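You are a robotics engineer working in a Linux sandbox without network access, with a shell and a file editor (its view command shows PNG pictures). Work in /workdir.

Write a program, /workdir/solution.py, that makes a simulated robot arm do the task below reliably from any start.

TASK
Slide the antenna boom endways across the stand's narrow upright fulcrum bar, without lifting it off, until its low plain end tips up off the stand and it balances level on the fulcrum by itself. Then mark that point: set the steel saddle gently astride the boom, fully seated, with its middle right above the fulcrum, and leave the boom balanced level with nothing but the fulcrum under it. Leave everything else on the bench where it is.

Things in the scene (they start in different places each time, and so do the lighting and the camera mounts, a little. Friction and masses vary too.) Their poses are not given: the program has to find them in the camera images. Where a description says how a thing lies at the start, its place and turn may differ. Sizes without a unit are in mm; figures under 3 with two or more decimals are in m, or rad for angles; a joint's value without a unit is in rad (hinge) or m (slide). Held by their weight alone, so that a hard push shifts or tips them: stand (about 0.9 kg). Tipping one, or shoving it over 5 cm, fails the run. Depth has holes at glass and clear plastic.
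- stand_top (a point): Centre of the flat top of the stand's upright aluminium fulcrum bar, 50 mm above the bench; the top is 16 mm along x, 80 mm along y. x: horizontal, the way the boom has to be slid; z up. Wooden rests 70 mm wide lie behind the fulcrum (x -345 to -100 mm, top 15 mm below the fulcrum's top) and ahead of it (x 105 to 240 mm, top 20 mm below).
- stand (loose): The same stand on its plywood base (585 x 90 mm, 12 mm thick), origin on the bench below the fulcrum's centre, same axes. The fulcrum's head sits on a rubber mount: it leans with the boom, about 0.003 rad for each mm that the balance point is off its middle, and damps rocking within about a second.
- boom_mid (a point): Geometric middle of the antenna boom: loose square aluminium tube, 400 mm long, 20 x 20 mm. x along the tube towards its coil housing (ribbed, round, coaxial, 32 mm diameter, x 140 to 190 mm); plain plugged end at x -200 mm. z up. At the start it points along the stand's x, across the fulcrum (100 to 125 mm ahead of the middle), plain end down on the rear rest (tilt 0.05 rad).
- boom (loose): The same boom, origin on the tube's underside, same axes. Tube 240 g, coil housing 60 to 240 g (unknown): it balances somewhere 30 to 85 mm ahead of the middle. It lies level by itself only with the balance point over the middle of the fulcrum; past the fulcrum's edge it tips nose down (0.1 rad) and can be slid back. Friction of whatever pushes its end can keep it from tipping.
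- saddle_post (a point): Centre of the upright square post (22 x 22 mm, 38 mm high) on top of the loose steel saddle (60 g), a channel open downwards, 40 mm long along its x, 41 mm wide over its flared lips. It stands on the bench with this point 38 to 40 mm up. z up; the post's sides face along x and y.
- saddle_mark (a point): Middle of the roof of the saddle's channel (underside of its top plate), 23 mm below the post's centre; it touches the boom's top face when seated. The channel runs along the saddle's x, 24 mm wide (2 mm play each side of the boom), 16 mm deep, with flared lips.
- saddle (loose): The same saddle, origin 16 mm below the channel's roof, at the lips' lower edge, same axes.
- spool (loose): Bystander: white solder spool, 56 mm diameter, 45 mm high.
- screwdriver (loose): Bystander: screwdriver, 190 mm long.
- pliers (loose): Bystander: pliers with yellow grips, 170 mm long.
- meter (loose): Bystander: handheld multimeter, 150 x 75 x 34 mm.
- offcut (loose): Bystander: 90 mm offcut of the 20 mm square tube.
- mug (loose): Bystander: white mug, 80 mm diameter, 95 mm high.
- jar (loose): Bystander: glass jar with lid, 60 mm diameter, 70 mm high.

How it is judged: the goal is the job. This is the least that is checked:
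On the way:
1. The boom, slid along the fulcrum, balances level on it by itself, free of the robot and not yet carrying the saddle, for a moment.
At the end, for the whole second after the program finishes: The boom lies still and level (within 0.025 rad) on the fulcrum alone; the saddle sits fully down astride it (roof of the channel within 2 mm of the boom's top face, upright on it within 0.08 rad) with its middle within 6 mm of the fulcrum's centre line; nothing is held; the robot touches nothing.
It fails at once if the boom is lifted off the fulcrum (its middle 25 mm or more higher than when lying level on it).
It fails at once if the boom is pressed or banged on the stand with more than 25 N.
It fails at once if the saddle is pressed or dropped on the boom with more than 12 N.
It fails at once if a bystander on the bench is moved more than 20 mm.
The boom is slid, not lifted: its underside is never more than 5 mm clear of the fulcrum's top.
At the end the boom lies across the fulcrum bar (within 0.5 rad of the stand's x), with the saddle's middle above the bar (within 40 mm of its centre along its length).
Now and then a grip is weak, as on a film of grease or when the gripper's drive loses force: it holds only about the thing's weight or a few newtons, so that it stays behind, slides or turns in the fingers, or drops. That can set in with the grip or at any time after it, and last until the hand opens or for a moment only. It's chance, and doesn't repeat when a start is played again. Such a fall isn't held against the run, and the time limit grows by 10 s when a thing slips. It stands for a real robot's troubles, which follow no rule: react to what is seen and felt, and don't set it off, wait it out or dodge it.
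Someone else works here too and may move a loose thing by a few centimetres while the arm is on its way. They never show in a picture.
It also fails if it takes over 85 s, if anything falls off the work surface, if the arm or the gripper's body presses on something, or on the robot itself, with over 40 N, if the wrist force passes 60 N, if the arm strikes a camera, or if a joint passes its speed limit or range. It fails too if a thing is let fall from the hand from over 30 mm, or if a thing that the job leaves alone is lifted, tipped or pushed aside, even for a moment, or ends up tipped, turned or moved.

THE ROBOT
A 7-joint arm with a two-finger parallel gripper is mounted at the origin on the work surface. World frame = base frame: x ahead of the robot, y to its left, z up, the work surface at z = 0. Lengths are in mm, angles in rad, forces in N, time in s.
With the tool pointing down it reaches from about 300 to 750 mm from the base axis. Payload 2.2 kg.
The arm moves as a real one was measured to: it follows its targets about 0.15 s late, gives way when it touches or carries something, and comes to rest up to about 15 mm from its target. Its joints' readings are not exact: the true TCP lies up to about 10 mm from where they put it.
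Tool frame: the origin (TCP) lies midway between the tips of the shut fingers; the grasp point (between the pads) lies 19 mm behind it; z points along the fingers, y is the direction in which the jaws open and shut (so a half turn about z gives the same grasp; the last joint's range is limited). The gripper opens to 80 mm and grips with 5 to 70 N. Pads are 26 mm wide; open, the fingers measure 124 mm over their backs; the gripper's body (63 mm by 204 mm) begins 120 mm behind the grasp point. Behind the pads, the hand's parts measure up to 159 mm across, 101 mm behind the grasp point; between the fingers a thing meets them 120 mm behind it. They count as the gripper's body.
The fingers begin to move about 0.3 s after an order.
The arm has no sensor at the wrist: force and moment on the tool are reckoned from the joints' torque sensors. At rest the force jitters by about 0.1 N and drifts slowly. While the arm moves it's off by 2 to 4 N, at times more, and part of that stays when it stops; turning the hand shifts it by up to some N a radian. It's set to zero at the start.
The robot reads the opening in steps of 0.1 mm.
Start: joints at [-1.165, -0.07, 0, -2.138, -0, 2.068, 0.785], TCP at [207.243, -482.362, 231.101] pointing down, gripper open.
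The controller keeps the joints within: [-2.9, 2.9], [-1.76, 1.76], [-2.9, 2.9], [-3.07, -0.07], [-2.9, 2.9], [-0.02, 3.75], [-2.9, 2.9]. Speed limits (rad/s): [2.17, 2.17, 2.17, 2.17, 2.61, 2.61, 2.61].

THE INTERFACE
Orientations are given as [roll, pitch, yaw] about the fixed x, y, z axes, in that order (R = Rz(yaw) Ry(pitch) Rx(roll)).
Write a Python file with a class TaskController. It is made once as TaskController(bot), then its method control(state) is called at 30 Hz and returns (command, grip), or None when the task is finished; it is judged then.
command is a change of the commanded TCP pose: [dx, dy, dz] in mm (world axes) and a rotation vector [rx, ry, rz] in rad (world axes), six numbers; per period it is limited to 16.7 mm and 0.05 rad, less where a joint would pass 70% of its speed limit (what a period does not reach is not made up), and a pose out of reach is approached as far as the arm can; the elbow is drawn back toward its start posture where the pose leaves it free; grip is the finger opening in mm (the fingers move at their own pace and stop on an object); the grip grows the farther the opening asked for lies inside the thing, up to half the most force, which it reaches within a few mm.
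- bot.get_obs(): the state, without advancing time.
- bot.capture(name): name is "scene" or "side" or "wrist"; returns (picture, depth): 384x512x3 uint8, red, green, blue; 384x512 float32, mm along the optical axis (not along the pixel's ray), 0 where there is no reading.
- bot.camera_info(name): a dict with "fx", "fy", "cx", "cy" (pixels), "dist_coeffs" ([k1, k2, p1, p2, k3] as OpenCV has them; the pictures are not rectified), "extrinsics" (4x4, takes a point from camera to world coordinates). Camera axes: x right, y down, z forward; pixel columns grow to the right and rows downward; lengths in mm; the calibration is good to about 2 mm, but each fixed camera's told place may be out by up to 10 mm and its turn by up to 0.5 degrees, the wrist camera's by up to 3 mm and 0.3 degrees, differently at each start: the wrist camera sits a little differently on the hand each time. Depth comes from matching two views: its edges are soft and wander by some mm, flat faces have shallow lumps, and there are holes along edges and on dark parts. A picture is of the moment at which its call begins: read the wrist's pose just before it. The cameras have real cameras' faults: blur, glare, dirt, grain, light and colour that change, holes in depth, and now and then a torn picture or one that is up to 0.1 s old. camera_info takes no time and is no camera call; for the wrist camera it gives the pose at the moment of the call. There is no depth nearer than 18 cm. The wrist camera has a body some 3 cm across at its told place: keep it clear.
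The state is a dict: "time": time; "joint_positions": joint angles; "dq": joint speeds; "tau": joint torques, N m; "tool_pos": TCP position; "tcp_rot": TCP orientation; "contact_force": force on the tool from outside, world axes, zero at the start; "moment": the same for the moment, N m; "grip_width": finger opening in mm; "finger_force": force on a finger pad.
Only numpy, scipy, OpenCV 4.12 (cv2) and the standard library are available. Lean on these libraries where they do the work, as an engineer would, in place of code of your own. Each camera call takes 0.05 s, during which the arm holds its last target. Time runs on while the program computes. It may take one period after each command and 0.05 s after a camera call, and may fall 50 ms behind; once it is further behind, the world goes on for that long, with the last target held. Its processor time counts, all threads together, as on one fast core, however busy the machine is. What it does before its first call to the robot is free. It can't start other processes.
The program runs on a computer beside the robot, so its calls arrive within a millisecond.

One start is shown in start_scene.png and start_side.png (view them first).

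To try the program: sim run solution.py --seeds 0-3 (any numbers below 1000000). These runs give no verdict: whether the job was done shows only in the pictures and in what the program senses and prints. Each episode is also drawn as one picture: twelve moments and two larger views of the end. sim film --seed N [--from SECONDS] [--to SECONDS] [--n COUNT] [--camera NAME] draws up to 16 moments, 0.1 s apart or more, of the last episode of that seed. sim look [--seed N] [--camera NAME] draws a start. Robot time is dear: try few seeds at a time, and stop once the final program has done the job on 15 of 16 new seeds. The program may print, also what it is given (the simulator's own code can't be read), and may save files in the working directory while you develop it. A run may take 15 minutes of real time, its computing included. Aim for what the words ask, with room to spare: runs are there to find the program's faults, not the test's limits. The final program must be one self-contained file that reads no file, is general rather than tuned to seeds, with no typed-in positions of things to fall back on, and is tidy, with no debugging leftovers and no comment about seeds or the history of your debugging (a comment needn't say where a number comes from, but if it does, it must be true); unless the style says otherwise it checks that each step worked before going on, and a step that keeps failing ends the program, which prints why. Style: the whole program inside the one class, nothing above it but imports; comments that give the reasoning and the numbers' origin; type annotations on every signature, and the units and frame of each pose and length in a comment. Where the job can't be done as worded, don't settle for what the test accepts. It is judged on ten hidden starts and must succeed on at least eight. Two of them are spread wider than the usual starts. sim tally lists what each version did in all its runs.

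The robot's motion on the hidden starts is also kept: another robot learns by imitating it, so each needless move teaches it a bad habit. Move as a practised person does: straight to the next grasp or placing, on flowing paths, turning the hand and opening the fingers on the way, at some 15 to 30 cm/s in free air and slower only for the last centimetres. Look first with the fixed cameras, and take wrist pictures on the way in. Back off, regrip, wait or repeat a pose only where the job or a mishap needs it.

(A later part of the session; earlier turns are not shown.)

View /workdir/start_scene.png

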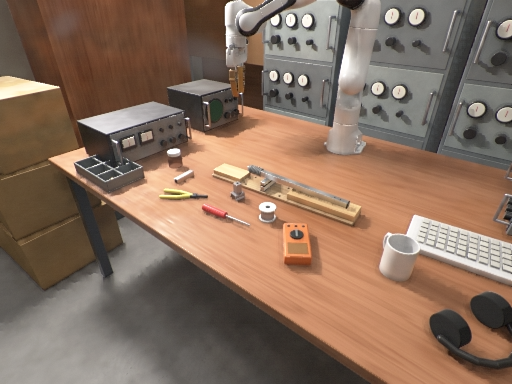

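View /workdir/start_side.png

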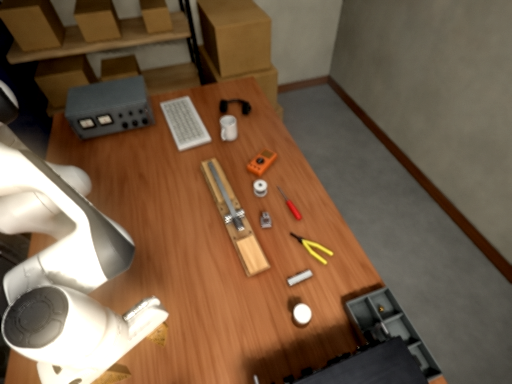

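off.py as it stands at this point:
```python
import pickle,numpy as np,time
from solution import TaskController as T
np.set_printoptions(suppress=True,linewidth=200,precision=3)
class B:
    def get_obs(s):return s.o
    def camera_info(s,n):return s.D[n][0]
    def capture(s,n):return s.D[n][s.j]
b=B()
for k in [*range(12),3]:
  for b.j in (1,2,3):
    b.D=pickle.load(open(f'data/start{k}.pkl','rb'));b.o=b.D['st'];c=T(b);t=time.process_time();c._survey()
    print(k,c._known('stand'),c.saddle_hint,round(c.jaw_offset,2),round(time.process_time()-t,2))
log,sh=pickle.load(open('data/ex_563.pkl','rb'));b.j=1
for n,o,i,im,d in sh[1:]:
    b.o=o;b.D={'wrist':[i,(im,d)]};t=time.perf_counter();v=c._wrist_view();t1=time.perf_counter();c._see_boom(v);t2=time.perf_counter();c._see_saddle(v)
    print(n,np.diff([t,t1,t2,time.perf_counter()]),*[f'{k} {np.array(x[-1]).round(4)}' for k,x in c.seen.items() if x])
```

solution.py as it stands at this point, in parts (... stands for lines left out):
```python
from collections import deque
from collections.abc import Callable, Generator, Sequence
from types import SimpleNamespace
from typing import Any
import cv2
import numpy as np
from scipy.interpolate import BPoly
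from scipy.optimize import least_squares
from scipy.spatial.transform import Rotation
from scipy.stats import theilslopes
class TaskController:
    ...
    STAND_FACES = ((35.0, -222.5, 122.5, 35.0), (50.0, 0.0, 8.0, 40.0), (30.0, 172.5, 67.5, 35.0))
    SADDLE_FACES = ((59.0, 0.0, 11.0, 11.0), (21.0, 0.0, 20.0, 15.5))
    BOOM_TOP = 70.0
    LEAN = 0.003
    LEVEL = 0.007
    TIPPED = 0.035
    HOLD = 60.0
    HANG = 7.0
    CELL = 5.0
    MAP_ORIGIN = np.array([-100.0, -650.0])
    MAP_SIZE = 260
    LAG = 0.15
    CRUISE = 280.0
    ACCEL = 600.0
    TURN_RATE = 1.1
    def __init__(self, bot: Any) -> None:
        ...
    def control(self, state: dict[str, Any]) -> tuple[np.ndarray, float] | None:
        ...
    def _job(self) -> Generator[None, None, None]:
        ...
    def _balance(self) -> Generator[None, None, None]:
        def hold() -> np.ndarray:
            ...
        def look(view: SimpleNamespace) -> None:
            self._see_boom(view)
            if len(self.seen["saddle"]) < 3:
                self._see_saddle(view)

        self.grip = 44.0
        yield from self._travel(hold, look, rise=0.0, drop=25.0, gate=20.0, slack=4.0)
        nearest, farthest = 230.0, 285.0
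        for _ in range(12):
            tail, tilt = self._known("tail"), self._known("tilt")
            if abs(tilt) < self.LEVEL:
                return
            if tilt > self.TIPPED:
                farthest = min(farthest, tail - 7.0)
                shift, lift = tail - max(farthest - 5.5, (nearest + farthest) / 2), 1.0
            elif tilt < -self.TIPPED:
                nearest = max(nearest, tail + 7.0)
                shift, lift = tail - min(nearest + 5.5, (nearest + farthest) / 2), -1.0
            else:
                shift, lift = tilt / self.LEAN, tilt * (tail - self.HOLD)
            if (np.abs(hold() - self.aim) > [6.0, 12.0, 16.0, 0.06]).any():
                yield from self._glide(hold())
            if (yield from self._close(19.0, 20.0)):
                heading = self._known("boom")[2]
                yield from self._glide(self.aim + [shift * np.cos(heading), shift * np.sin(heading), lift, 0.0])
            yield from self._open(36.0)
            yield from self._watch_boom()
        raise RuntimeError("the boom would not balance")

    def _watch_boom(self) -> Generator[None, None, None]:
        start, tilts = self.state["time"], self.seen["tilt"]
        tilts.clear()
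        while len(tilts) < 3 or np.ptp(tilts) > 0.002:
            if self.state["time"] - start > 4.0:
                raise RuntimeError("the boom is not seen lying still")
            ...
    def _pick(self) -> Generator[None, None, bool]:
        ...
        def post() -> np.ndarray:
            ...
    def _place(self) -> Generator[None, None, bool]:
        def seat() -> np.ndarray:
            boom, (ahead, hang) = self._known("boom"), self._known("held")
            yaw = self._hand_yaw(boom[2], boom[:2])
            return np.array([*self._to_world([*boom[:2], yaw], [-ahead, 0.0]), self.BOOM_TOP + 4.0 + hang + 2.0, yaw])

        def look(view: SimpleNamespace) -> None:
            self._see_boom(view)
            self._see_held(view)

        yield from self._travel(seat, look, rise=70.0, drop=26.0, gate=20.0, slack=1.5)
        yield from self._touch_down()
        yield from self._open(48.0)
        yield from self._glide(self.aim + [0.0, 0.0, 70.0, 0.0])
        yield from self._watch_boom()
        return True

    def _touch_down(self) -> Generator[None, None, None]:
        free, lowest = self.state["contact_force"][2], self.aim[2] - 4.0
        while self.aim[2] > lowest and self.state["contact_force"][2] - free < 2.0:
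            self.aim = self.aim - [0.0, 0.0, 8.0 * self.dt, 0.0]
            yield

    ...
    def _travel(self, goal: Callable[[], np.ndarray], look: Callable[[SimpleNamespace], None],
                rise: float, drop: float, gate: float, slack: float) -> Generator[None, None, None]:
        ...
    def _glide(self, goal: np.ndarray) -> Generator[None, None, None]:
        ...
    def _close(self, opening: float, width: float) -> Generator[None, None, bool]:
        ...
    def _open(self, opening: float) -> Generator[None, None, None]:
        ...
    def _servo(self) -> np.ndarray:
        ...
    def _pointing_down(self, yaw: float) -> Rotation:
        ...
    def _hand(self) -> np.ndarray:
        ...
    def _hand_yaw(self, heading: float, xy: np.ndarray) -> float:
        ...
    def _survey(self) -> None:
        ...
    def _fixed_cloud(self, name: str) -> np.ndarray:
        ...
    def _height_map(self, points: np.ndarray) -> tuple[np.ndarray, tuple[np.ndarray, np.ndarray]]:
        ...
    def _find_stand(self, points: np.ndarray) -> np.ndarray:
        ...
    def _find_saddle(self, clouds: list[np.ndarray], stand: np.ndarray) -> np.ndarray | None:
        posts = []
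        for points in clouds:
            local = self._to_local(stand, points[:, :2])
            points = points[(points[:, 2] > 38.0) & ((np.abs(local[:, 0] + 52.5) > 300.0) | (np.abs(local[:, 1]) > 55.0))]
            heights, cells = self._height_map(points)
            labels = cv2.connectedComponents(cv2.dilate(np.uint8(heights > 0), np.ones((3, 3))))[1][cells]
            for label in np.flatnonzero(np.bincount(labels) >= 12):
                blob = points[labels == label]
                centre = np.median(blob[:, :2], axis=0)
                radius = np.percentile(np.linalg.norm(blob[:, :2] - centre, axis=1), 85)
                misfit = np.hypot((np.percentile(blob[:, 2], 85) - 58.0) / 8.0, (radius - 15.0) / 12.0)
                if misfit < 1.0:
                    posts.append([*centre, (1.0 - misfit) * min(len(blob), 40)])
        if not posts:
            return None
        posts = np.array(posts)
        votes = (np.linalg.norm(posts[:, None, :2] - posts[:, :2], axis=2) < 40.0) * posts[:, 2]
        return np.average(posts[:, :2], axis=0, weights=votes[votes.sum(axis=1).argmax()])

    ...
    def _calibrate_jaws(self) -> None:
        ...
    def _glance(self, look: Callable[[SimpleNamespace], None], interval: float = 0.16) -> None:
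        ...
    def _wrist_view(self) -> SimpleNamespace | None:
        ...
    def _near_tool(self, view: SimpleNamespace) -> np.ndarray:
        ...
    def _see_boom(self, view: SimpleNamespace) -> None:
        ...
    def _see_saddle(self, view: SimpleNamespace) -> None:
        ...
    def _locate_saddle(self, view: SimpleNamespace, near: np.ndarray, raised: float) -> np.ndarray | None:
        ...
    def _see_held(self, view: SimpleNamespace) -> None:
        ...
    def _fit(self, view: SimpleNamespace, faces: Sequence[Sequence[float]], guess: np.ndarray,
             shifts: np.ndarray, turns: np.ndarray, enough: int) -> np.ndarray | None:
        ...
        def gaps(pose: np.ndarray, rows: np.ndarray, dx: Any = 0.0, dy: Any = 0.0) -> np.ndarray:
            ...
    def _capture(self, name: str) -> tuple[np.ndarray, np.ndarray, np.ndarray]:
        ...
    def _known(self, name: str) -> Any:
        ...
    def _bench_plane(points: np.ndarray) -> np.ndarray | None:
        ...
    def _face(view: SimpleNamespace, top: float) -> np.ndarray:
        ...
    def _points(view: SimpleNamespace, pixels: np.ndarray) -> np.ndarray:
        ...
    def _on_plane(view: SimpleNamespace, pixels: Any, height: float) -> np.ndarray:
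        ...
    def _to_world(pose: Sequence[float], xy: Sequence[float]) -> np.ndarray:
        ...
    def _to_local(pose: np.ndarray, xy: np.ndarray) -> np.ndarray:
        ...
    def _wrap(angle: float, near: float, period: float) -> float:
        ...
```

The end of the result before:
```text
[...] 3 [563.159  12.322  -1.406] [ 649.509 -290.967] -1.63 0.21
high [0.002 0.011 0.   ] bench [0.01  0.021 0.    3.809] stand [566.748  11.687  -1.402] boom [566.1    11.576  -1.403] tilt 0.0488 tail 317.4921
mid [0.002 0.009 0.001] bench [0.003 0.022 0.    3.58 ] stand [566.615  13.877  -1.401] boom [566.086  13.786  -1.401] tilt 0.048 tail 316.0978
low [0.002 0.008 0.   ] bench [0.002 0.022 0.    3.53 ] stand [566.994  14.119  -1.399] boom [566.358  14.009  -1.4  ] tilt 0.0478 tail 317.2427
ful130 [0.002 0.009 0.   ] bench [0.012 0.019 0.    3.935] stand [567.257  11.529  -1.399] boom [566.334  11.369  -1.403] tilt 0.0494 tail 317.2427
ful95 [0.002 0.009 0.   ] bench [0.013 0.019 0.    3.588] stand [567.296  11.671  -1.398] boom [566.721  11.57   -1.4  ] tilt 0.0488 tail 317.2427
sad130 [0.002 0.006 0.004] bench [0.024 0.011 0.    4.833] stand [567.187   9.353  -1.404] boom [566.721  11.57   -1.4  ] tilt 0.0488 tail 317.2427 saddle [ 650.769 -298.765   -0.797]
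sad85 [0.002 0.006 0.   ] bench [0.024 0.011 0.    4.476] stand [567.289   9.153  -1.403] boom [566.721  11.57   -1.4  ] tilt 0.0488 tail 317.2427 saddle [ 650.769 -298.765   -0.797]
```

```bash
cd /workdir; python3 - <<'E'
s=open('solution.py').read()
s=s.replace("""                radius = np.percentile(np.linalg.norm(blob[:, :2] - centre, axis=1), 85)
                misfit = np.hypot((np.percentile(blob[:, 2], 85) - 58.0) / 8.0, (radius - 15.0) / 12.0)
                if misfit < 1.0:""","""                radius = np.median(np.linalg.norm(blob[:, :2] - centre, axis=1))
                misfit = np.hypot((np.percentile(blob[:, 2], 75) - 57.0) / 8.0, (radius - 10.0) / 8.0)
                if misfit < 1.0 and 250.0 < np.linalg.norm(centre) < 830.0:""")
open('solution.py','w').write(s)
open('/tmp/s2.py','w').write(s.replace("        posts = np.array(posts)\n","        posts = np.array(posts);print(posts.round().astype(int).tolist())\n"))
E
sed 's/from solution/from s2/' off.py > /tmp/off.py; OPENBLAS_NUM_THREADS=1 python3 /tmp/off.py | grep '^\[\[' | paste - - -
cat > devtail.txt <<'E'

import pickle,os,time
np.set_printoptions(suppress=True,linewidth=200,precision=3)
Base=TaskController
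class Spy:
    def __init__(s,b):s.b=b;s.shots=[]
    def get_obs(s):s.o=s.b.get_obs();return s.o
    def camera_info(s,n):s.i=s.b.camera_info(n);return s.i
    def capture(s,n):r=s.b.capture(n);s.shots.append((n,s.o,s.i,*r));return r
class TaskController(Base):
    def __init__(s,bot):
        s.log=[];s.txt=[];super().__init__(Spy(bot))
    def control(s,st):
        r=None
        try:
            r=super().control(st)
            s.log.append((st,s.aim.copy(),s.lagged[1].copy(),s._hand(),s.grip,s.trim.copy()))
        finally:
            if r is None:
                name='%d_%d'%tuple(np.abs(s.bot.shots[0][2]['extrinsics'][:2,3]*10)%1000)
                print('id',name);s.dumpit(name)
        return r
    def dumpit(s,name):
        open(f'data/r{name}.txt','w').write('\n'.join(s.txt)+'\n')
        pickle.dump((s.log,s.bot.shots),open(f'data/r{name}.pkl','wb'))
    def _glance(s,look,*a):
        t=s.last_picture;old={k:v[-1] if v else None for k,v in s.seen.items()}
        super()._glance(look,*a)
        if t!=s.last_picture:s.txt.append(f"{s.state['time']:.2f} {s._hand().round(2)} "+' '.join(f'{k} {np.array(x[-1]).round(4)}' for k,x in s.seen.items() if x and x[-1] is not old[k]))
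def wrap(n):
    def f(s,*a,**k):
        r=yield from getattr(Base,n)(s,*a,**k)
        m=f"{s.state['time']:.2f} {n} {'' if r is None else r} hand {s._hand().round(1)} err {(s._hand()-s.aim)[:3].round(1)} w {s.state['grip_width']:.1f} ff {s.state['finger_force']:.1f} Fz {s.state['contact_force'][2]:.1f} "+' '.join(f'{k} {np.round(s._known(k),4 if k=="tilt" else 1)}' for k in ('tilt','tail','held') if s.seen[k])
        s.txt.append('## '+m)
        if VERBOSE or n in('_watch_boom','_touch_down'):print(m)
        return r
    setattr(TaskController,n,f)
for n in ['_travel','_close','_glide','_watch_boom','_touch_down','_open']:wrap(n)
E
cat > go.sh <<'E'
(cat solution.py devtail.txt; echo "VERBOSE=${2:-0}"; cat ${3:-/dev/null}) > dev.py; sim run dev.py --seeds $1
E
df -h . | tail -1; bash go.sh 0-1 1
```

```text
[[651, 65, 26], [646, 57, 33]]	[[650, 66, 19], [646, 58, 25]]	[[652, 66, 18], [646, 55, 29]]
[[627, -62, 26], [635, -69, 27]]	[[626, -62, 24], [636, -74, 34]]	[[626, -63, 29], [636, -71, 37]]
[[705, -123, 27], [703, -130, 24]]	[[706, -122, 27], [703, -129, 32]]	[[708, -124, 29], [703, -130, 32]]
[[654, -283, 21], [644, -298, 20]]	[[656, -284, 12], [644, -297, 31]]	[[655, -285, 16], [643, -298, 26]]
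[[609, 19, 30], [597, 6, 29]]	[[610, 19, 24], [597, 10, 30]]	[[608, 20, 28], [599, 6, 33]]
[[639, -210, 23], [630, -211, 32]]	[[639, -209, 25], [630, -212, 30]]	[[639, -209, 24], [629, -212, 30]]
[[610, 54, 26], [592, 50, 28]]	[[610, 55, 23], [595, 54, 28]]	[[610, 54, 24], [593, 50, 25]]
[[590, -132, 16], [586, -142, 23]]	[[591, -131, 27], [586, -144, 26]]	[[591, -129, 20], [587, -141, 20]]
[[647, -52, 25], [631, -71, 30]]	[[647, -50, 24], [630, -71, 25]]	[[646, -53, 26], [632, -70, 31]]
[[573, -102, 16], [566, -105, 31]]	[[574, -102, 26], [567, -104, 28]]	[[571, -103, 27]]
[[629, -32, 26], [623, -36, 34]]	[[630, -31, 28], [622, -36, 30]]	[[629, -33, 33], [623, -37, 31]]
[[656, -168, 22], [654, -173, 32]]	[[656, -170, 24], [652, -175, 29]]	[[654, -169, 29], [655, -174, 25]]
[[654, -283, 21], [644, -298, 20]]	[[656, -284, 12], [644, -297, 31]]	[[655, -285, 16], [643, -298, 26]]
/dev/vda        252G  2.1G   80G   3% /
seed 0: stopped at 18.46 s: the program stopped with an error, or used up its computing time (18.46 s, 0.12 s of it while the program computed)
  peaks (forces smoothed over 0.04 s; joint_speed as a share of its limit): {'wrist_N': 6.74, 'joint_speed': 0.48}
  printed:
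    Traceback (most recent call last):
      File "/workdir/dev.py", line 509, in control
        print('id',name);s.dumpit(name)
                         ~~~~~~~~^^^^^^
      File "/workdir/dev.py", line 513, in dumpit
        pickle.dump((s.log,s.bot.shots),open(f'data/r{name}.pkl','wb'))
        ~~~~~~~~~~~^^^^^^^^^^^^^^^^^^^^^^^^^^^^^^^^^^^^^^^^^^^^^^^^^^^^
    OSError: [Errno 27] File too large
    4.56 _travel  hand [506.4 171.1  45.1   1.4] err [-2.2 -0.6 -0.5] w 44.0 ff 0.0 Fz -0.7 tilt 0.0494 tail 309.2
    5.29 _close True hand [510.5 171.1  44.9   1.4] err [ 1.9 -0.7 -0.7] w 19.2 ff 5.7 Fz 2.1 tilt 0.0494 tail 309.2
    5.96 _glide  hand [504.  142.1  45.3   1.4] err [ 1.2 -0.4 -1.4] w 19.2 ff 6.1 Fz -0.4 tilt 0.0494 tail 309.2
    6.39 _open  hand [499.1 141.4  47.1   1.4] err [-3.8 -1.1  0.4] w 28.4 ff 0.0 Fz -1.4 tilt 0.0494 tail 309.2
    7.58 _watch_boom  hand [502.7 142.3  46.7   1.4] err [-0.1 -0.2  0.1] w 36.0 ff 0.0 Fz -1.3 tilt 0.0221 tail 280.6
    8.21 _close True hand [503.1 142.5  46.6   1.4] err [ 0.3  0.  -0. ] w 19.3 ff 7.4 Fz -1.0 tilt 0.0221 tail 280.6
    8.71 _glide  hand [505.5 137.2  47.5   1.4] err [ 3.9  1.9 -4. ] w 19.2 ff 8.2 Fz -0.9 tilt 0.0221 tail 280.6
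    9.14 _open  hand [503.2 136.5  50.6   1.4] err [ 1.6  1.3 -0.9] w 28.5 ff 0.0 Fz -0.9 tilt 0.0221 tail 280.6
    9.78 _watch_boom  hand [502.5 136.   51.2   1.4] err [ 1.   0.8 -0.3] w 36.0 ff 0.0 Fz -0.4 tilt -0.0018 tail 272.9
    12.22 _travel  hand [661.1  57.7  30.9   0.8] err [1.1 0.5 2.9] w 48.0 ff 0.0 Fz -1.4 tilt -0.0018 tail 272.9
    12.93 _close True hand [661.4  57.9  27.1   0.8] err [ 1.3  0.6 -0.9] w 19.9 ff 35.0 Fz 0.1 tilt -0.0018 tail 272.9 held [0. 7.]
    16.18 _travel  hand [461.2 -78.5  79.1   1.4] err [-1.1 -1.2 -2.6] w 19.9 ff 35.0 Fz 10.3 tilt -0.0002 tail 271.0 held [0.5 5.8]
    16.68 _touch_down  hand [463.1 -78.2  79.4   1.4] err [ 0.8 -0.9  1.7] w 19.9 ff 35.0 Fz 2.2 tilt -0.0002 tail 271.0 held [0.5 5.8]
    17.11 _open  hand [462.3 -77.3  77.6   1.4] err [ 0.   0.  -0.2] w 29.2 ff 0.0 Fz 0.5 tilt -0.0002 tail 271.0 held [0.5 5.8]
    18.01 _glide  hand [460.8 -76.4 149.1   1.4] err [-1.5  0.9  1.3] w 48.0 ff 0.0 Fz 0.6 tilt -0.0002 tail 271.0 held [0.5 5.8]
    18.46 _watch_boom  hand [462.5 -76.7 147.5   1.4] err [ 0.2  0.7 -0.3] w 48.0 ff 0.0 Fz 0.1 tilt -0.0019 tail 271.0 held [0.5 5.8]
    Done
    id 171_768
seed 1: stopped at 16.98 s: the program stopped with an error, or used up its computing time (16.98 s, 0.13 s of it while the program computed)
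  peaks (forces smoothed over 0.04 s; joint_speed as a share of its limit): {'wrist_N': 4.34, 'joint_speed': 0.4}
  printed:
    Traceback (most recent call last):
      File "/workdir/dev.py", line 509, in control
        print('id',name);s.dumpit(name)
                         ~~~~~~~~^^^^^^
      File "/workdir/dev.py", line 513, in dumpit
        pickle.dump((s.log,s.bot.shots),open(f'data/r{name}.pkl','wb'))
        ~~~~~~~~~~~^^^^^^^^^^^^^^^^^^^^^^^^^^^^^^^^^^^^^^^^^^^^^^^^^^^^
    OSError: [Errno 27] File too large
    4.90 _travel  hand [520.3 267.8  45.1   1.8] err [-2.  -0.8 -0.6] w 44.0 ff 0.0 Fz 1.3 tilt 0.0481 tail 317.4
    5.63 _close True hand [523.1 268.8  44.6   1.7] err [ 0.8  0.2 -1. ] w 19.2 ff 6.1 Fz 2.3 tilt 0.0481 tail 317.4
    6.37 _glide  hand [528.8 231.9  45.3   1.7] err [ 0.   0.6 -1.3] w 19.2 ff 6.5 Fz -1.2 tilt 0.0481 tail 317.4
    6.80 _open  hand [526.9 229.7  47.8   1.7] err [-1.9 -1.6  1.1] w 28.4 ff 0.0 Fz -0.4 tilt 0.0481 tail 317.4
    7.25 _watch_boom  hand [527.8 230.8  47.6   1.7] err [-1.  -0.5  1. ] w 36.0 ff 0.0 Fz -0.1 tilt 0.0531 tail 281.3
    7.88 _close True hand [528.3 231.   47.3   1.7] err [-0.5 -0.2  0.7] w 19.3 ff 4.9 Fz 1.3 tilt 0.0531 tail 281.3
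    8.42 _glide  hand [533.4 221.   47.2   1.7] err [ 2.3  2.  -0.5] w 19.2 ff 5.6 Fz 4.4 tilt 0.0531 tail 281.3
    8.85 _open  hand [531.1 218.4  45.1   1.7] err [-0.1 -0.6 -2.5] w 28.4 ff 0.0 Fz 1.2 tilt 0.0531 tail 281.3
    9.30 _watch_boom  hand [532.  219.   48.7   1.7] err [0.8 0.  1.1] w 36.0 ff 0.0 Fz 0.5 tilt 0.0557 tail 269.1
    9.93 _close True hand [531.1 218.9  48.    1.7] err [-0.1 -0.1  0.4] w 19.3 ff 4.7 Fz 1.1 tilt 0.0557 tail 269.1
    10.47 _glide  hand [535.3 208.4  48.    1.7] err [ 1.9  1.6 -0.6] w 19.2 ff 5.3 Fz 2.5 tilt 0.0557 tail 269.1
    10.90 _open  hand [533.4 205.6  47.4   1.7] err [ 0.  -1.2 -1.2] w 28.4 ff 0.0 Fz 0.6 tilt 0.0557 tail 269.1
    11.35 _watch_boom  hand [533.4 206.6  49.    1.7] err [ 0.  -0.1  0.4] w 36.0 ff 0.0 Fz -0.4 tilt 0.0587 tail 255.7
    11.98 _close True hand [533.2 206.9  49.    1.7] err [-0.2  0.2  0.3] w 19.2 ff 4.4 Fz -0.3 tilt 0.0587 tail 255.7
    12.52 _glide  hand [537.4 195.7  49.1   1.7] err [ 1.6  1.3 -0.5] w 19.2 ff 4.9 Fz 2.5 tilt 0.0587 tail 255.7
    12.95 _open  hand [535.9 193.1  49.1   1.7] err [ 0.2 -1.3 -0.5] w 28.4 ff 0.0 Fz 1.4 tilt 0.0587 tail 255.7
    Giving up: the boom is not seen lying still
    id 216_566
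seed 0 drawn, picture: /workdir/pics/film_16_0.png
seed 1 drawn, picture: /workdir/pics/film_16_1.png
2 run
```

```bash
cd /workdir; ls -la data/r*; cut -c1-260 data/r171_768.txt; tail -28 data/r216_566.txt | cut -c1-230
```

View /workdir/pics/film_16_0.png

```text
-rw-r--r-- 1 agent agent 67108864 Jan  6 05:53 data/r171_768.pkl
-rw-r--r-- 1 agent agent     9843 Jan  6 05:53 data/r171_768.txt
-rw-r--r-- 1 agent agent 67108864 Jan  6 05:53 data/r216_566.pkl
-rw-r--r-- 1 agent agent     9128 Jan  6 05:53 data/r216_566.txt
1.21 [ 275.65 -316.53  232.68   -0.52] bench [0.018 0.006 0.    4.184] stand [453.038 -79.698  -1.774] boom [456.582 -80.427  -1.761] tilt 0.0543
1.52 [ 315.42 -242.42  230.16   -0.26] bench [0.017 0.008 0.    4.07 ] stand [453.455 -79.28   -1.773] boom [456.568 -79.918  -1.771] tilt 0.0513
1.84 [ 354.06 -159.74  228.33    0.01] bench [0.015 0.011 0.    4.157] stand [454.216 -78.689  -1.774] boom [457.952 -79.459  -1.767] tilt 0.0507
2.16 [384.22 -77.64 223.19   0.28] bench [0.012 0.014 0.    4.178] stand [454.797 -77.468  -1.774] boom [458.706 -78.274  -1.768] tilt 0.0506 tail 309.5989
2.48 [424.35  -1.27 211.5    0.54] bench [0.01  0.015 0.    4.187] stand [455.104 -75.832  -1.774] boom [458.998 -76.636  -1.769] tilt 0.0499 tail 308.6157
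2.79 [463.01  79.7  186.74   0.8 ] bench [0.007 0.017 0.    4.081] stand [455.656 -74.685  -1.773] boom [459.575 -75.489  -1.768] tilt 0.05 tail 308.6441 saddle [659.215  56.71    0.829]
2.98 [481.33 121.41 165.12   0.94] bench [0.005 0.018 0.    4.063] stand [456.181 -74.196  -1.771] boom [459.742 -74.919  -1.768] tilt 0.05 tail 309.0666 saddle [659.551  57.571   0.806]
3.16 [497.89 150.95 135.19   1.09] bench [0.004 0.018 0.    3.919] stand [456.501 -73.584  -1.77 ] boom [459.67  -74.223  -1.768] tilt 0.0499 tail 309.3411 saddle [659.782  58.245   0.765]
3.34 [507.76 173.93  92.32   1.24] bench [0.002 0.018 0.    3.873] stand [456.718 -72.952  -1.769] boom [460.243 -73.662  -1.766] tilt 0.0495 tail 309.4463
3.52 [512.3  172.09  62.98   1.34] bench [0.002 0.018 0.    3.816] stand [456.088 -72.453  -1.772] boom [460.784 -73.41   -1.764] tilt 0.0492 tail 309.4363
3.71 [515.1  171.64  59.5    1.38] bench [0.002 0.018 0.    3.776] stand [456.36  -72.344  -1.771] boom [460.372 -73.157  -1.766] tilt 0.0494 tail 309.5127
3.89 [512.14 176.27  61.61   1.39] bench [0.002 0.018 0.    3.811] stand [456.661 -72.478  -1.77 ] boom [460.381 -73.228  -1.765] tilt 0.0494 tail 309.8112
4.08 [511.1  168.1   65.03   1.39] bench [0.001 0.018 0.    3.842] stand [456.543 -72.418  -1.77 ] boom [460.636 -73.243  -1.764] tilt 0.0495 tail 309.788
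4.26 [507.49 166.77  59.24   1.39] bench [0.001 0.018 0.    3.846] stand [456.661 -72.14   -1.77 ] boom [460.457 -72.905  -1.765] tilt 0.0494 tail 309.2493
4.44 [505.06 172.7   49.39   1.4 ] bench [0.001 0.018 0.    3.87 ] stand [456.65  -72.149  -1.77 ] boom [460.383 -72.901  -1.765] tilt 0.0493 tail 309.2131
## 4.56 _travel  hand [506.4 171.1  45.1   1.4] err [-2.2 -0.6 -0.5] w 44.0 ff 0.0 Fz -0.7 tilt 0.0494 tail 309.2
## 5.29 _close True hand [510.5 171.1  44.9   1.4] err [ 1.9 -0.7 -0.7] w 19.2 ff 5.7 Fz 2.1 tilt 0.0494 tail 309.2
## 5.96 _glide  hand [504.  142.1  45.3   1.4] err [ 1.2 -0.4 -1.4] w 19.2 ff 6.1 Fz -0.4 tilt 0.0494 tail 309.2
## 6.39 _open  hand [499.1 141.4  47.1   1.4] err [-3.8 -1.1  0.4] w 28.4 ff 0.0 Fz -1.4 tilt 0.0494 tail 309.2
6.39 [499.07 141.45  47.09   1.38] bench [0.002 0.018 0.    3.877] stand [456.328 -74.327  -1.77 ] boom [461.202 -75.31   -1.745] tilt 0.0407 tail 280.5619
6.58 [499.24 140.83  46.96   1.37] bench [0.002 0.018 0.    3.858] stand [456.125 -74.357  -1.771] boom [460.649 -75.273  -1.748] tilt 0.0174 tail 280.7103
6.76 [500.6  142.01  47.74   1.38] bench [0.002 0.018 0.    3.888] stand [455.861 -74.226  -1.772] boom [460.5   -75.171  -1.749] tilt 0.0212 tail 280.5944
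6.94 [501.33 142.06  48.14   1.38] bench [0.002 0.018 0.    3.911] stand [456.165 -74.118  -1.77 ] boom [461.346 -75.166  -1.742] tilt 0.0252 tail 280.5176
7.12 [501.56 141.66  48.1    1.38] bench [0.002 0.018 0.    3.916] stand [455.969 -74.305  -1.771] boom [460.043 -75.132  -1.752] tilt 0.0221 tail 280.4471
7.31 [501.8  142.39  47.59   1.38] bench [0.002 0.018 0.    3.941] stand [456.389 -74.522  -1.77 ] boom [460.855 -75.421  -1.746] tilt 0.0221 tail 280.7838
7.49 [502.4  142.49  46.87   1.38] bench [0.002 0.018 0.    3.934] stand [456.406 -74.188  -1.77 ] boom [461.438 -75.202  -1.743] tilt 0.0231 tail 280.6442
## 7.58 _watch_boom  hand [502.7 142.3  46.7   1.4] err [-0.1 -0.2  0.1] w 36.0 ff 0.0 Fz -1.3 tilt 0.0221 tail 280.6
## 8.21 _close True hand [503.1 142.5  46.6   1.4] err [ 0.3  0.  -0. ] w 19.3 ff 7.4 Fz -1.0 tilt 0.0221 tail 280.6
## 8.71 _glide  hand [505.5 137.2  47.5   1.4] err [ 3.9  1.9 -4. ] w 19.2 ff 8.2 Fz -0.9 tilt 0.0221 tail 280.6
## 9.14 _open  hand [503.2 136.5  50.6   1.4] err [ 1.6  1.3 -0.9] w 28.5 ff 0.0 Fz -0.9 tilt 0.0221 tail 280.6
9.14 [503.19 136.54  50.62   1.38] bench [0.003 0.017 0.    4.032] stand [457.745 -72.528  -1.766] boom [462.31  -73.432  -1.766] tilt 0.0023 tail 273.1384
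9.32 [503.7  135.41  51.57   1.38] bench [0.003 0.017 0.    4.015] stand [456.991 -72.256  -1.769] boom [462.303 -73.323  -1.766] tilt -0.0023 tail 272.6522
9.51 [503.23 135.1   51.34   1.38] bench [0.003 0.017 0.    3.983] stand [456.721 -72.602  -1.77 ] boom [462.701 -73.809  -1.761] tilt -0.0018 tail 273.2424
9.69 [502.37 136.26  51.03   1.38] bench [0.003 0.017 0.    3.998] stand [456.401 -72.406  -1.771] boom [462.987 -73.744  -1.761] tilt -0.0016 tail 272.9269
## 9.78 _watch_boom  hand [502.5 136.   51.2   1.4] err [ 1.   0.8 -0.3] w 36.0 ff 0.0 Fz -0.4 tilt -0.0018 tail 272.9
10.01 [503.09 134.82  57.39   1.38] bench [0.003 0.018 0.    4.126] saddle [660.216  59.613   0.808]
10.32 [503.47 133.5  101.68   1.37] bench [0.004 0.018 0.    4.175] saddle [660.043  58.711   0.791]
10.64 [550.06 102.64 127.39   1.21] bench [0.006 0.017 0.    4.408] saddle [659.765  58.012   0.794]
10.82 [597.45  77.76 119.53   1.09] bench [0.008 0.018 0.    4.689] saddle [659.633  57.996   0.789]
11.01 [637.68  66.2  101.26   0.97] bench [0.009 0.018 0.    4.775] saddle [659.59   57.259   0.803]
11.19 [660.58  53.77  69.88   0.87] bench [0.009 0.018 0.    5.006] saddle [660.026  57.234   0.808]
11.38 [659.79  57.81  56.16   0.82] bench [0.009 0.019 0.    4.966] saddle [660.04   57.208   0.807]
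11.56 [663.15  61.57  64.77   0.8 ] bench [0.009 0.018 0.    4.713] saddle [659.889  57.079   0.785]
11.74 [654.43  56.68  49.76   0.8 ] bench [0.008 0.018 0.    4.71 ] saddle [660.025  57.233   0.799]
11.93 [655.63  55.49  31.32   0.8 ] bench [0.008 0.019 0.    4.909]
12.11 [659.92  57.43  30.2    0.8 ] bench [0.008 0.018 0.    4.811]
## 12.22 _travel  hand [661.1  57.7  30.9   0.8] err [1.1 0.5 2.9] w 48.0 ff 0.0 Fz -1.4 tilt -0.0018 tail 272.9
## 12.93 _close True hand [661.4  57.9  27.1   0.8] err [ 1.3  0.6 -0.9] w 19.9 ff 35.0 Fz 0.1 tilt -0.0018 tail 272.9 held [0. 7.]
12.93 [661.36  57.86  27.09   0.8 ] bench [0.008 0.018 0.    4.894] stand [456.659 -72.393  -1.774]
13.24 [664.87  58.2   34.84   0.8 ] bench [0.007 0.019 0.    5.147] stand [457.455 -73.185  -1.77 ]
13.56 [665.79  59.01  78.79   0.8 ] bench [0.008 0.018 0.    5.101] stand [458.439 -73.847  -1.765] boom [465.626 -75.259  -1.758] tilt -0.0005 tail 271.9798
13.88 [656.82  55.64 110.02   0.92] bench [0.009 0.018 0.    5.153] stand [457.869 -74.242  -1.767] boom [463.111 -75.283  -1.77 ] tilt 0.0 tail 271.9201 held [0.212 5.826]
14.19 [617.66  19.11 142.01   1.05] bench [0.011 0.017 0.    4.762] stand [456.092 -74.173  -1.775] boom [464.149 -75.839  -1.762] tilt -0.0007 tail 271.0367 held [0.395 5.858]
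14.41 [556.02 -17.2  152.18   1.13] bench [0.012 0.015 0.    4.178] stand [456.183 -75.317  -1.773] boom [463.322 -76.781  -1.764] tilt -0.0009 tail 270.6969 held [0.443 5.8  ]
14.59 [508.4  -39.32 145.65   1.21] bench [0.012 0.015 0.    3.95 ] stand [456.218 -76.322  -1.772] boom [462.829 -77.667  -1.764] tilt -0.0006 held [0.327 5.753]
14.78 [468.41 -69.82 131.4    1.28] bench [0.012 0.014 0.    3.838] stand [456.308 -76.105  -1.77 ] boom [462.499 -77.358  -1.764] tilt -0.0 held [0.386 5.79 ]
14.96 [452.69 -78.64 116.63   1.35] bench [0.012 0.014 0.    3.786] stand [456.486 -75.892  -1.772] boom [462.502 -77.117  -1.762] tilt -0.0002 held [0.272 5.852]
15.14 [451.93 -75.06 102.45   1.38] bench [0.012 0.014 0.    3.95 ] stand [456.829 -75.687  -1.77 ] boom [462.698 -76.871  -1.761] tilt 0.0004 held [0.402 5.788]
15.32 [455.76 -75.77 100.09   1.38] bench [0.012 0.014 0.    3.932] stand [456.854 -75.596  -1.77 ] boom [462.627 -76.759  -1.761] tilt 0.0002 held [0.656 5.771]
15.51 [462.96 -77.11 104.4    1.38] bench [0.011 0.014 0.    3.963] stand [456.59  -75.599  -1.771] boom [462.618 -76.822  -1.76 ] tilt 0.0003 held [0.548 5.764]
15.69 [462.13 -77.64 100.7    1.38] bench [0.012 0.014 0.    3.901] stand [456.463 -75.623  -1.772] boom [462.708 -76.896  -1.762] tilt -0.0002 held [0.332 5.788]
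15.88 [459.52 -78.17  90.57   1.38] bench [0.012 0.013 0.    3.706] stand [456.391 -75.533  -1.771] boom [462.306 -76.733  -1.762] tilt -0.002
16.06 [461.47 -78.61  84.73   1.38] bench [0.011 0.014 0.    3.831] stand [456.49  -75.378  -1.771] boom [461.739 -76.441  -1.753] tilt 0.0009
## 16.18 _travel  hand [461.2 -78.5  79.1   1.4] err [-1.1 -1.2 -2.6] w 19.9 ff 35.0 Fz 10.3 tilt -0.0002 tail 271.0 held [0.5 5.8]
## 16.68 _touch_down  hand [463.1 -78.2  79.4   1.4] err [ 0.8 -0.9  1.7] w 19.9 ff 35.0 Fz 2.2 tilt -0.0002 tail 271.0 held [0.5 5.8]
## 17.11 _open  hand [462.3 -77.3  77.6   1.4] err [ 0.   0.  -0.2] w 29.2 ff 0.0 Fz 0.5 tilt -0.0002 tail 271.0 held [0.5 5.8]
## 18.01 _glide  hand [460.8 -76.4 149.1   1.4] err [-1.5  0.9  1.3] w 48.0 ff 0.0 Fz 0.6 tilt -0.0002 tail 271.0 held [0.5 5.8]
18.01 [460.83 -76.41 149.08   1.38] bench [0.013 0.013 0.    4.008] stand [456.228 -75.899  -1.772] boom [460.971 -76.867  -1.759] tilt -0.0023
18.19 [459.79 -76.05 149.04   1.38] bench [0.013 0.013 0.    4.053] stand [456.379 -76.127  -1.772] boom [460.308 -76.927  -1.764] tilt -0.0017
18.38 [461.44 -76.25 147.3    1.38] bench [0.013 0.013 0.    4.047] stand [456.485 -75.853  -1.772] boom [460.697 -76.714  -1.764] tilt -0.0019
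## 18.46 _watch_boom  hand [462.5 -76.7 147.5   1.4] err [ 0.2  0.7 -0.3] w 48.0 ff 0.0 Fz 0.1 tilt -0.0019 tail 271.0 held [0.5 5.8]
11.08 [532.72 205.81  47.16   1.74] bench [0.003 0.021 0.    3.752] stand [568.125  12.963  -1.395] boom [571.14   13.497  -1.384] tilt 0.0586 tail 255.7041
11.27 [533.25 206.46  48.67   1.74] bench [0.002 0.021 0.    3.698] stand [567.677  13.331  -1.397] boom [571.495  14.002  -1.38 ] tilt 0.0587 tail 255.7002
## 11.35 _watch_boom  hand [533.4 206.6  49.    1.7] err [ 0.  -0.1  0.4] w 36.0 ff 0.0 Fz -0.4 tilt 0.0587 tail 255.7
## 11.98 _close True hand [533.2 206.9  49.    1.7] err [-0.2  0.2  0.3] w 19.2 ff 4.4 Fz -0.3 tilt 0.0587 tail 255.7
## 12.52 _glide  hand [537.4 195.7  49.1   1.7] err [ 1.6  1.3 -0.5] w 19.2 ff 4.9 Fz 2.5 tilt 0.0587 tail 255.7
## 12.95 _open  hand [535.9 193.1  49.1   1.7] err [ 0.2 -1.3 -0.5] w 28.4 ff 0.0 Fz 1.4 tilt 0.0587 tail 255.7
12.95 [535.91 193.14  49.13   1.74] bench [0.003 0.021 0.    3.748] stand [568.163  13.129  -1.395] boom [570.554  13.554  -1.385] tilt 0.0221 tail 241.8756
13.13 [535.85 193.15  49.1    1.74] bench [0.003 0.021 0.    3.717] stand [568.342  12.699  -1.395] boom [571.91   13.334  -1.371] tilt -0.0949 tail 242.4331
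13.32 [535.86 193.72  49.49   1.74] bench [0.003 0.021 0.    3.732] stand [568.121  12.795  -1.395] boom [570.824  13.274  -1.383] tilt -0.0397 tail 242.4036
13.50 [535.72 194.29  49.62   1.74] bench [0.003 0.021 0.    3.727] stand [568.006  12.583  -1.396] boom [571.051  13.121  -1.382] tilt -0.0099 tail 242.9447
13.68 [535.7  194.35  49.64   1.74] bench [0.003 0.021 0.    3.74 ] stand [568.105  12.579  -1.395] boom [570.996  13.091  -1.382] tilt -0.0311 tail 242.9217
13.87 [535.69 194.37  49.63   1.74] bench [0.003 0.021 0.    3.726] stand [568.25   12.525  -1.395] boom [570.597  12.942  -1.385] tilt -0.0489 tail 242.8144
14.05 [535.68 194.42  49.63   1.74] bench [0.003 0.021 0.    3.71 ] stand [567.228  12.5    -1.399] boom [570.526  13.072  -1.385] tilt -0.0576 tail 242.9143
14.23 [535.7  194.38  49.63   1.74] bench [0.003 0.021 0.    3.755] stand [567.888  12.593  -1.397] boom [571.133  13.165  -1.38 ] tilt -0.0556 tail 242.9097
14.42 [535.67 194.42  49.63   1.74] bench [0.003 0.021 0.    3.728] stand [567.704  12.53   -1.397] boom [570.918  13.093  -1.382] tilt -0.0449 tail 242.6853
14.60 [535.67 194.41  49.63   1.74] bench [0.003 0.021 0.    3.742] stand [568.138  13.001  -1.395] boom [570.922  13.495  -1.382] tilt -0.0255 tail 242.4376
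14.78 [535.65 194.45  49.61   1.74] bench [0.003 0.021 0.    3.731] stand [568.541  12.707  -1.394] boom [570.902  13.129  -1.382] tilt -0.0163 tail 242.5961
14.97 [535.65 194.47  49.62   1.74] bench [0.003 0.021 0.    3.724] stand [568.144  12.861  -1.395] boom [570.821  13.336  -1.382] tilt -0.0284 tail 242.7189
15.15 [535.64 194.5   49.62   1.74] bench [0.003 0.021 0.    3.742] stand [567.967  12.809  -1.396] boom [570.622  13.277  -1.385] tilt -0.0384 tail 242.4885
15.33 [535.65 194.5   49.64   1.74] bench [0.003 0.021 0.    3.723] stand [568.009  12.726  -1.396] boom [571.028  13.259  -1.381] tilt -0.0417 tail 242.6535
15.52 [535.64 194.51  49.63   1.74] bench [0.003 0.021 0.    3.733] stand [568.123  12.715  -1.395] boom [570.889  13.205  -1.382] tilt -0.0366 tail 242.5626
15.70 [535.65 194.5   49.63   1.74] bench [0.003 0.021 0.    3.715] stand [568.003  12.599  -1.396] boom [570.746  13.084  -1.385] tilt -0.0254 tail 242.8784
15.88 [535.64 194.49  49.62   1.74] bench [0.003 0.021 0.    3.749] stand [567.726  12.784  -1.397] boom [570.658  13.298  -1.384] tilt -0.0184 tail 242.4985
16.07 [535.66 194.49  49.63   1.74] bench [0.003 0.021 0.    3.721] stand [568.037  12.405  -1.396] boom [570.711  12.877  -1.385] tilt -0.0255 tail 243.1348
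16.25 [535.64 194.48  49.62   1.74] bench [0.003 0.021 0.    3.744] stand [568.561  12.742  -1.394] boom [570.748  13.133  -1.383] tilt -0.0333 tail 242.9959
16.43 [535.64 194.49  49.62   1.74] bench [0.003 0.021 0.    3.752] stand [568.159  12.515  -1.395] boom [570.898  13.001  -1.382] tilt -0.0357 tail 242.6737
16.62 [535.64 194.49  49.61   1.74] bench [0.003 0.021 0.    3.708] stand [567.76   12.876  -1.397] boom [570.828  13.415  -1.382] tilt -0.0319 tail 242.7143
16.80 [535.67 194.5   49.65   1.74] bench [0.003 0.021 0.    3.741] stand [568.321  13.07   -1.395] boom [570.616  13.479  -1.384] tilt -0.0242 tail 242.4044
```

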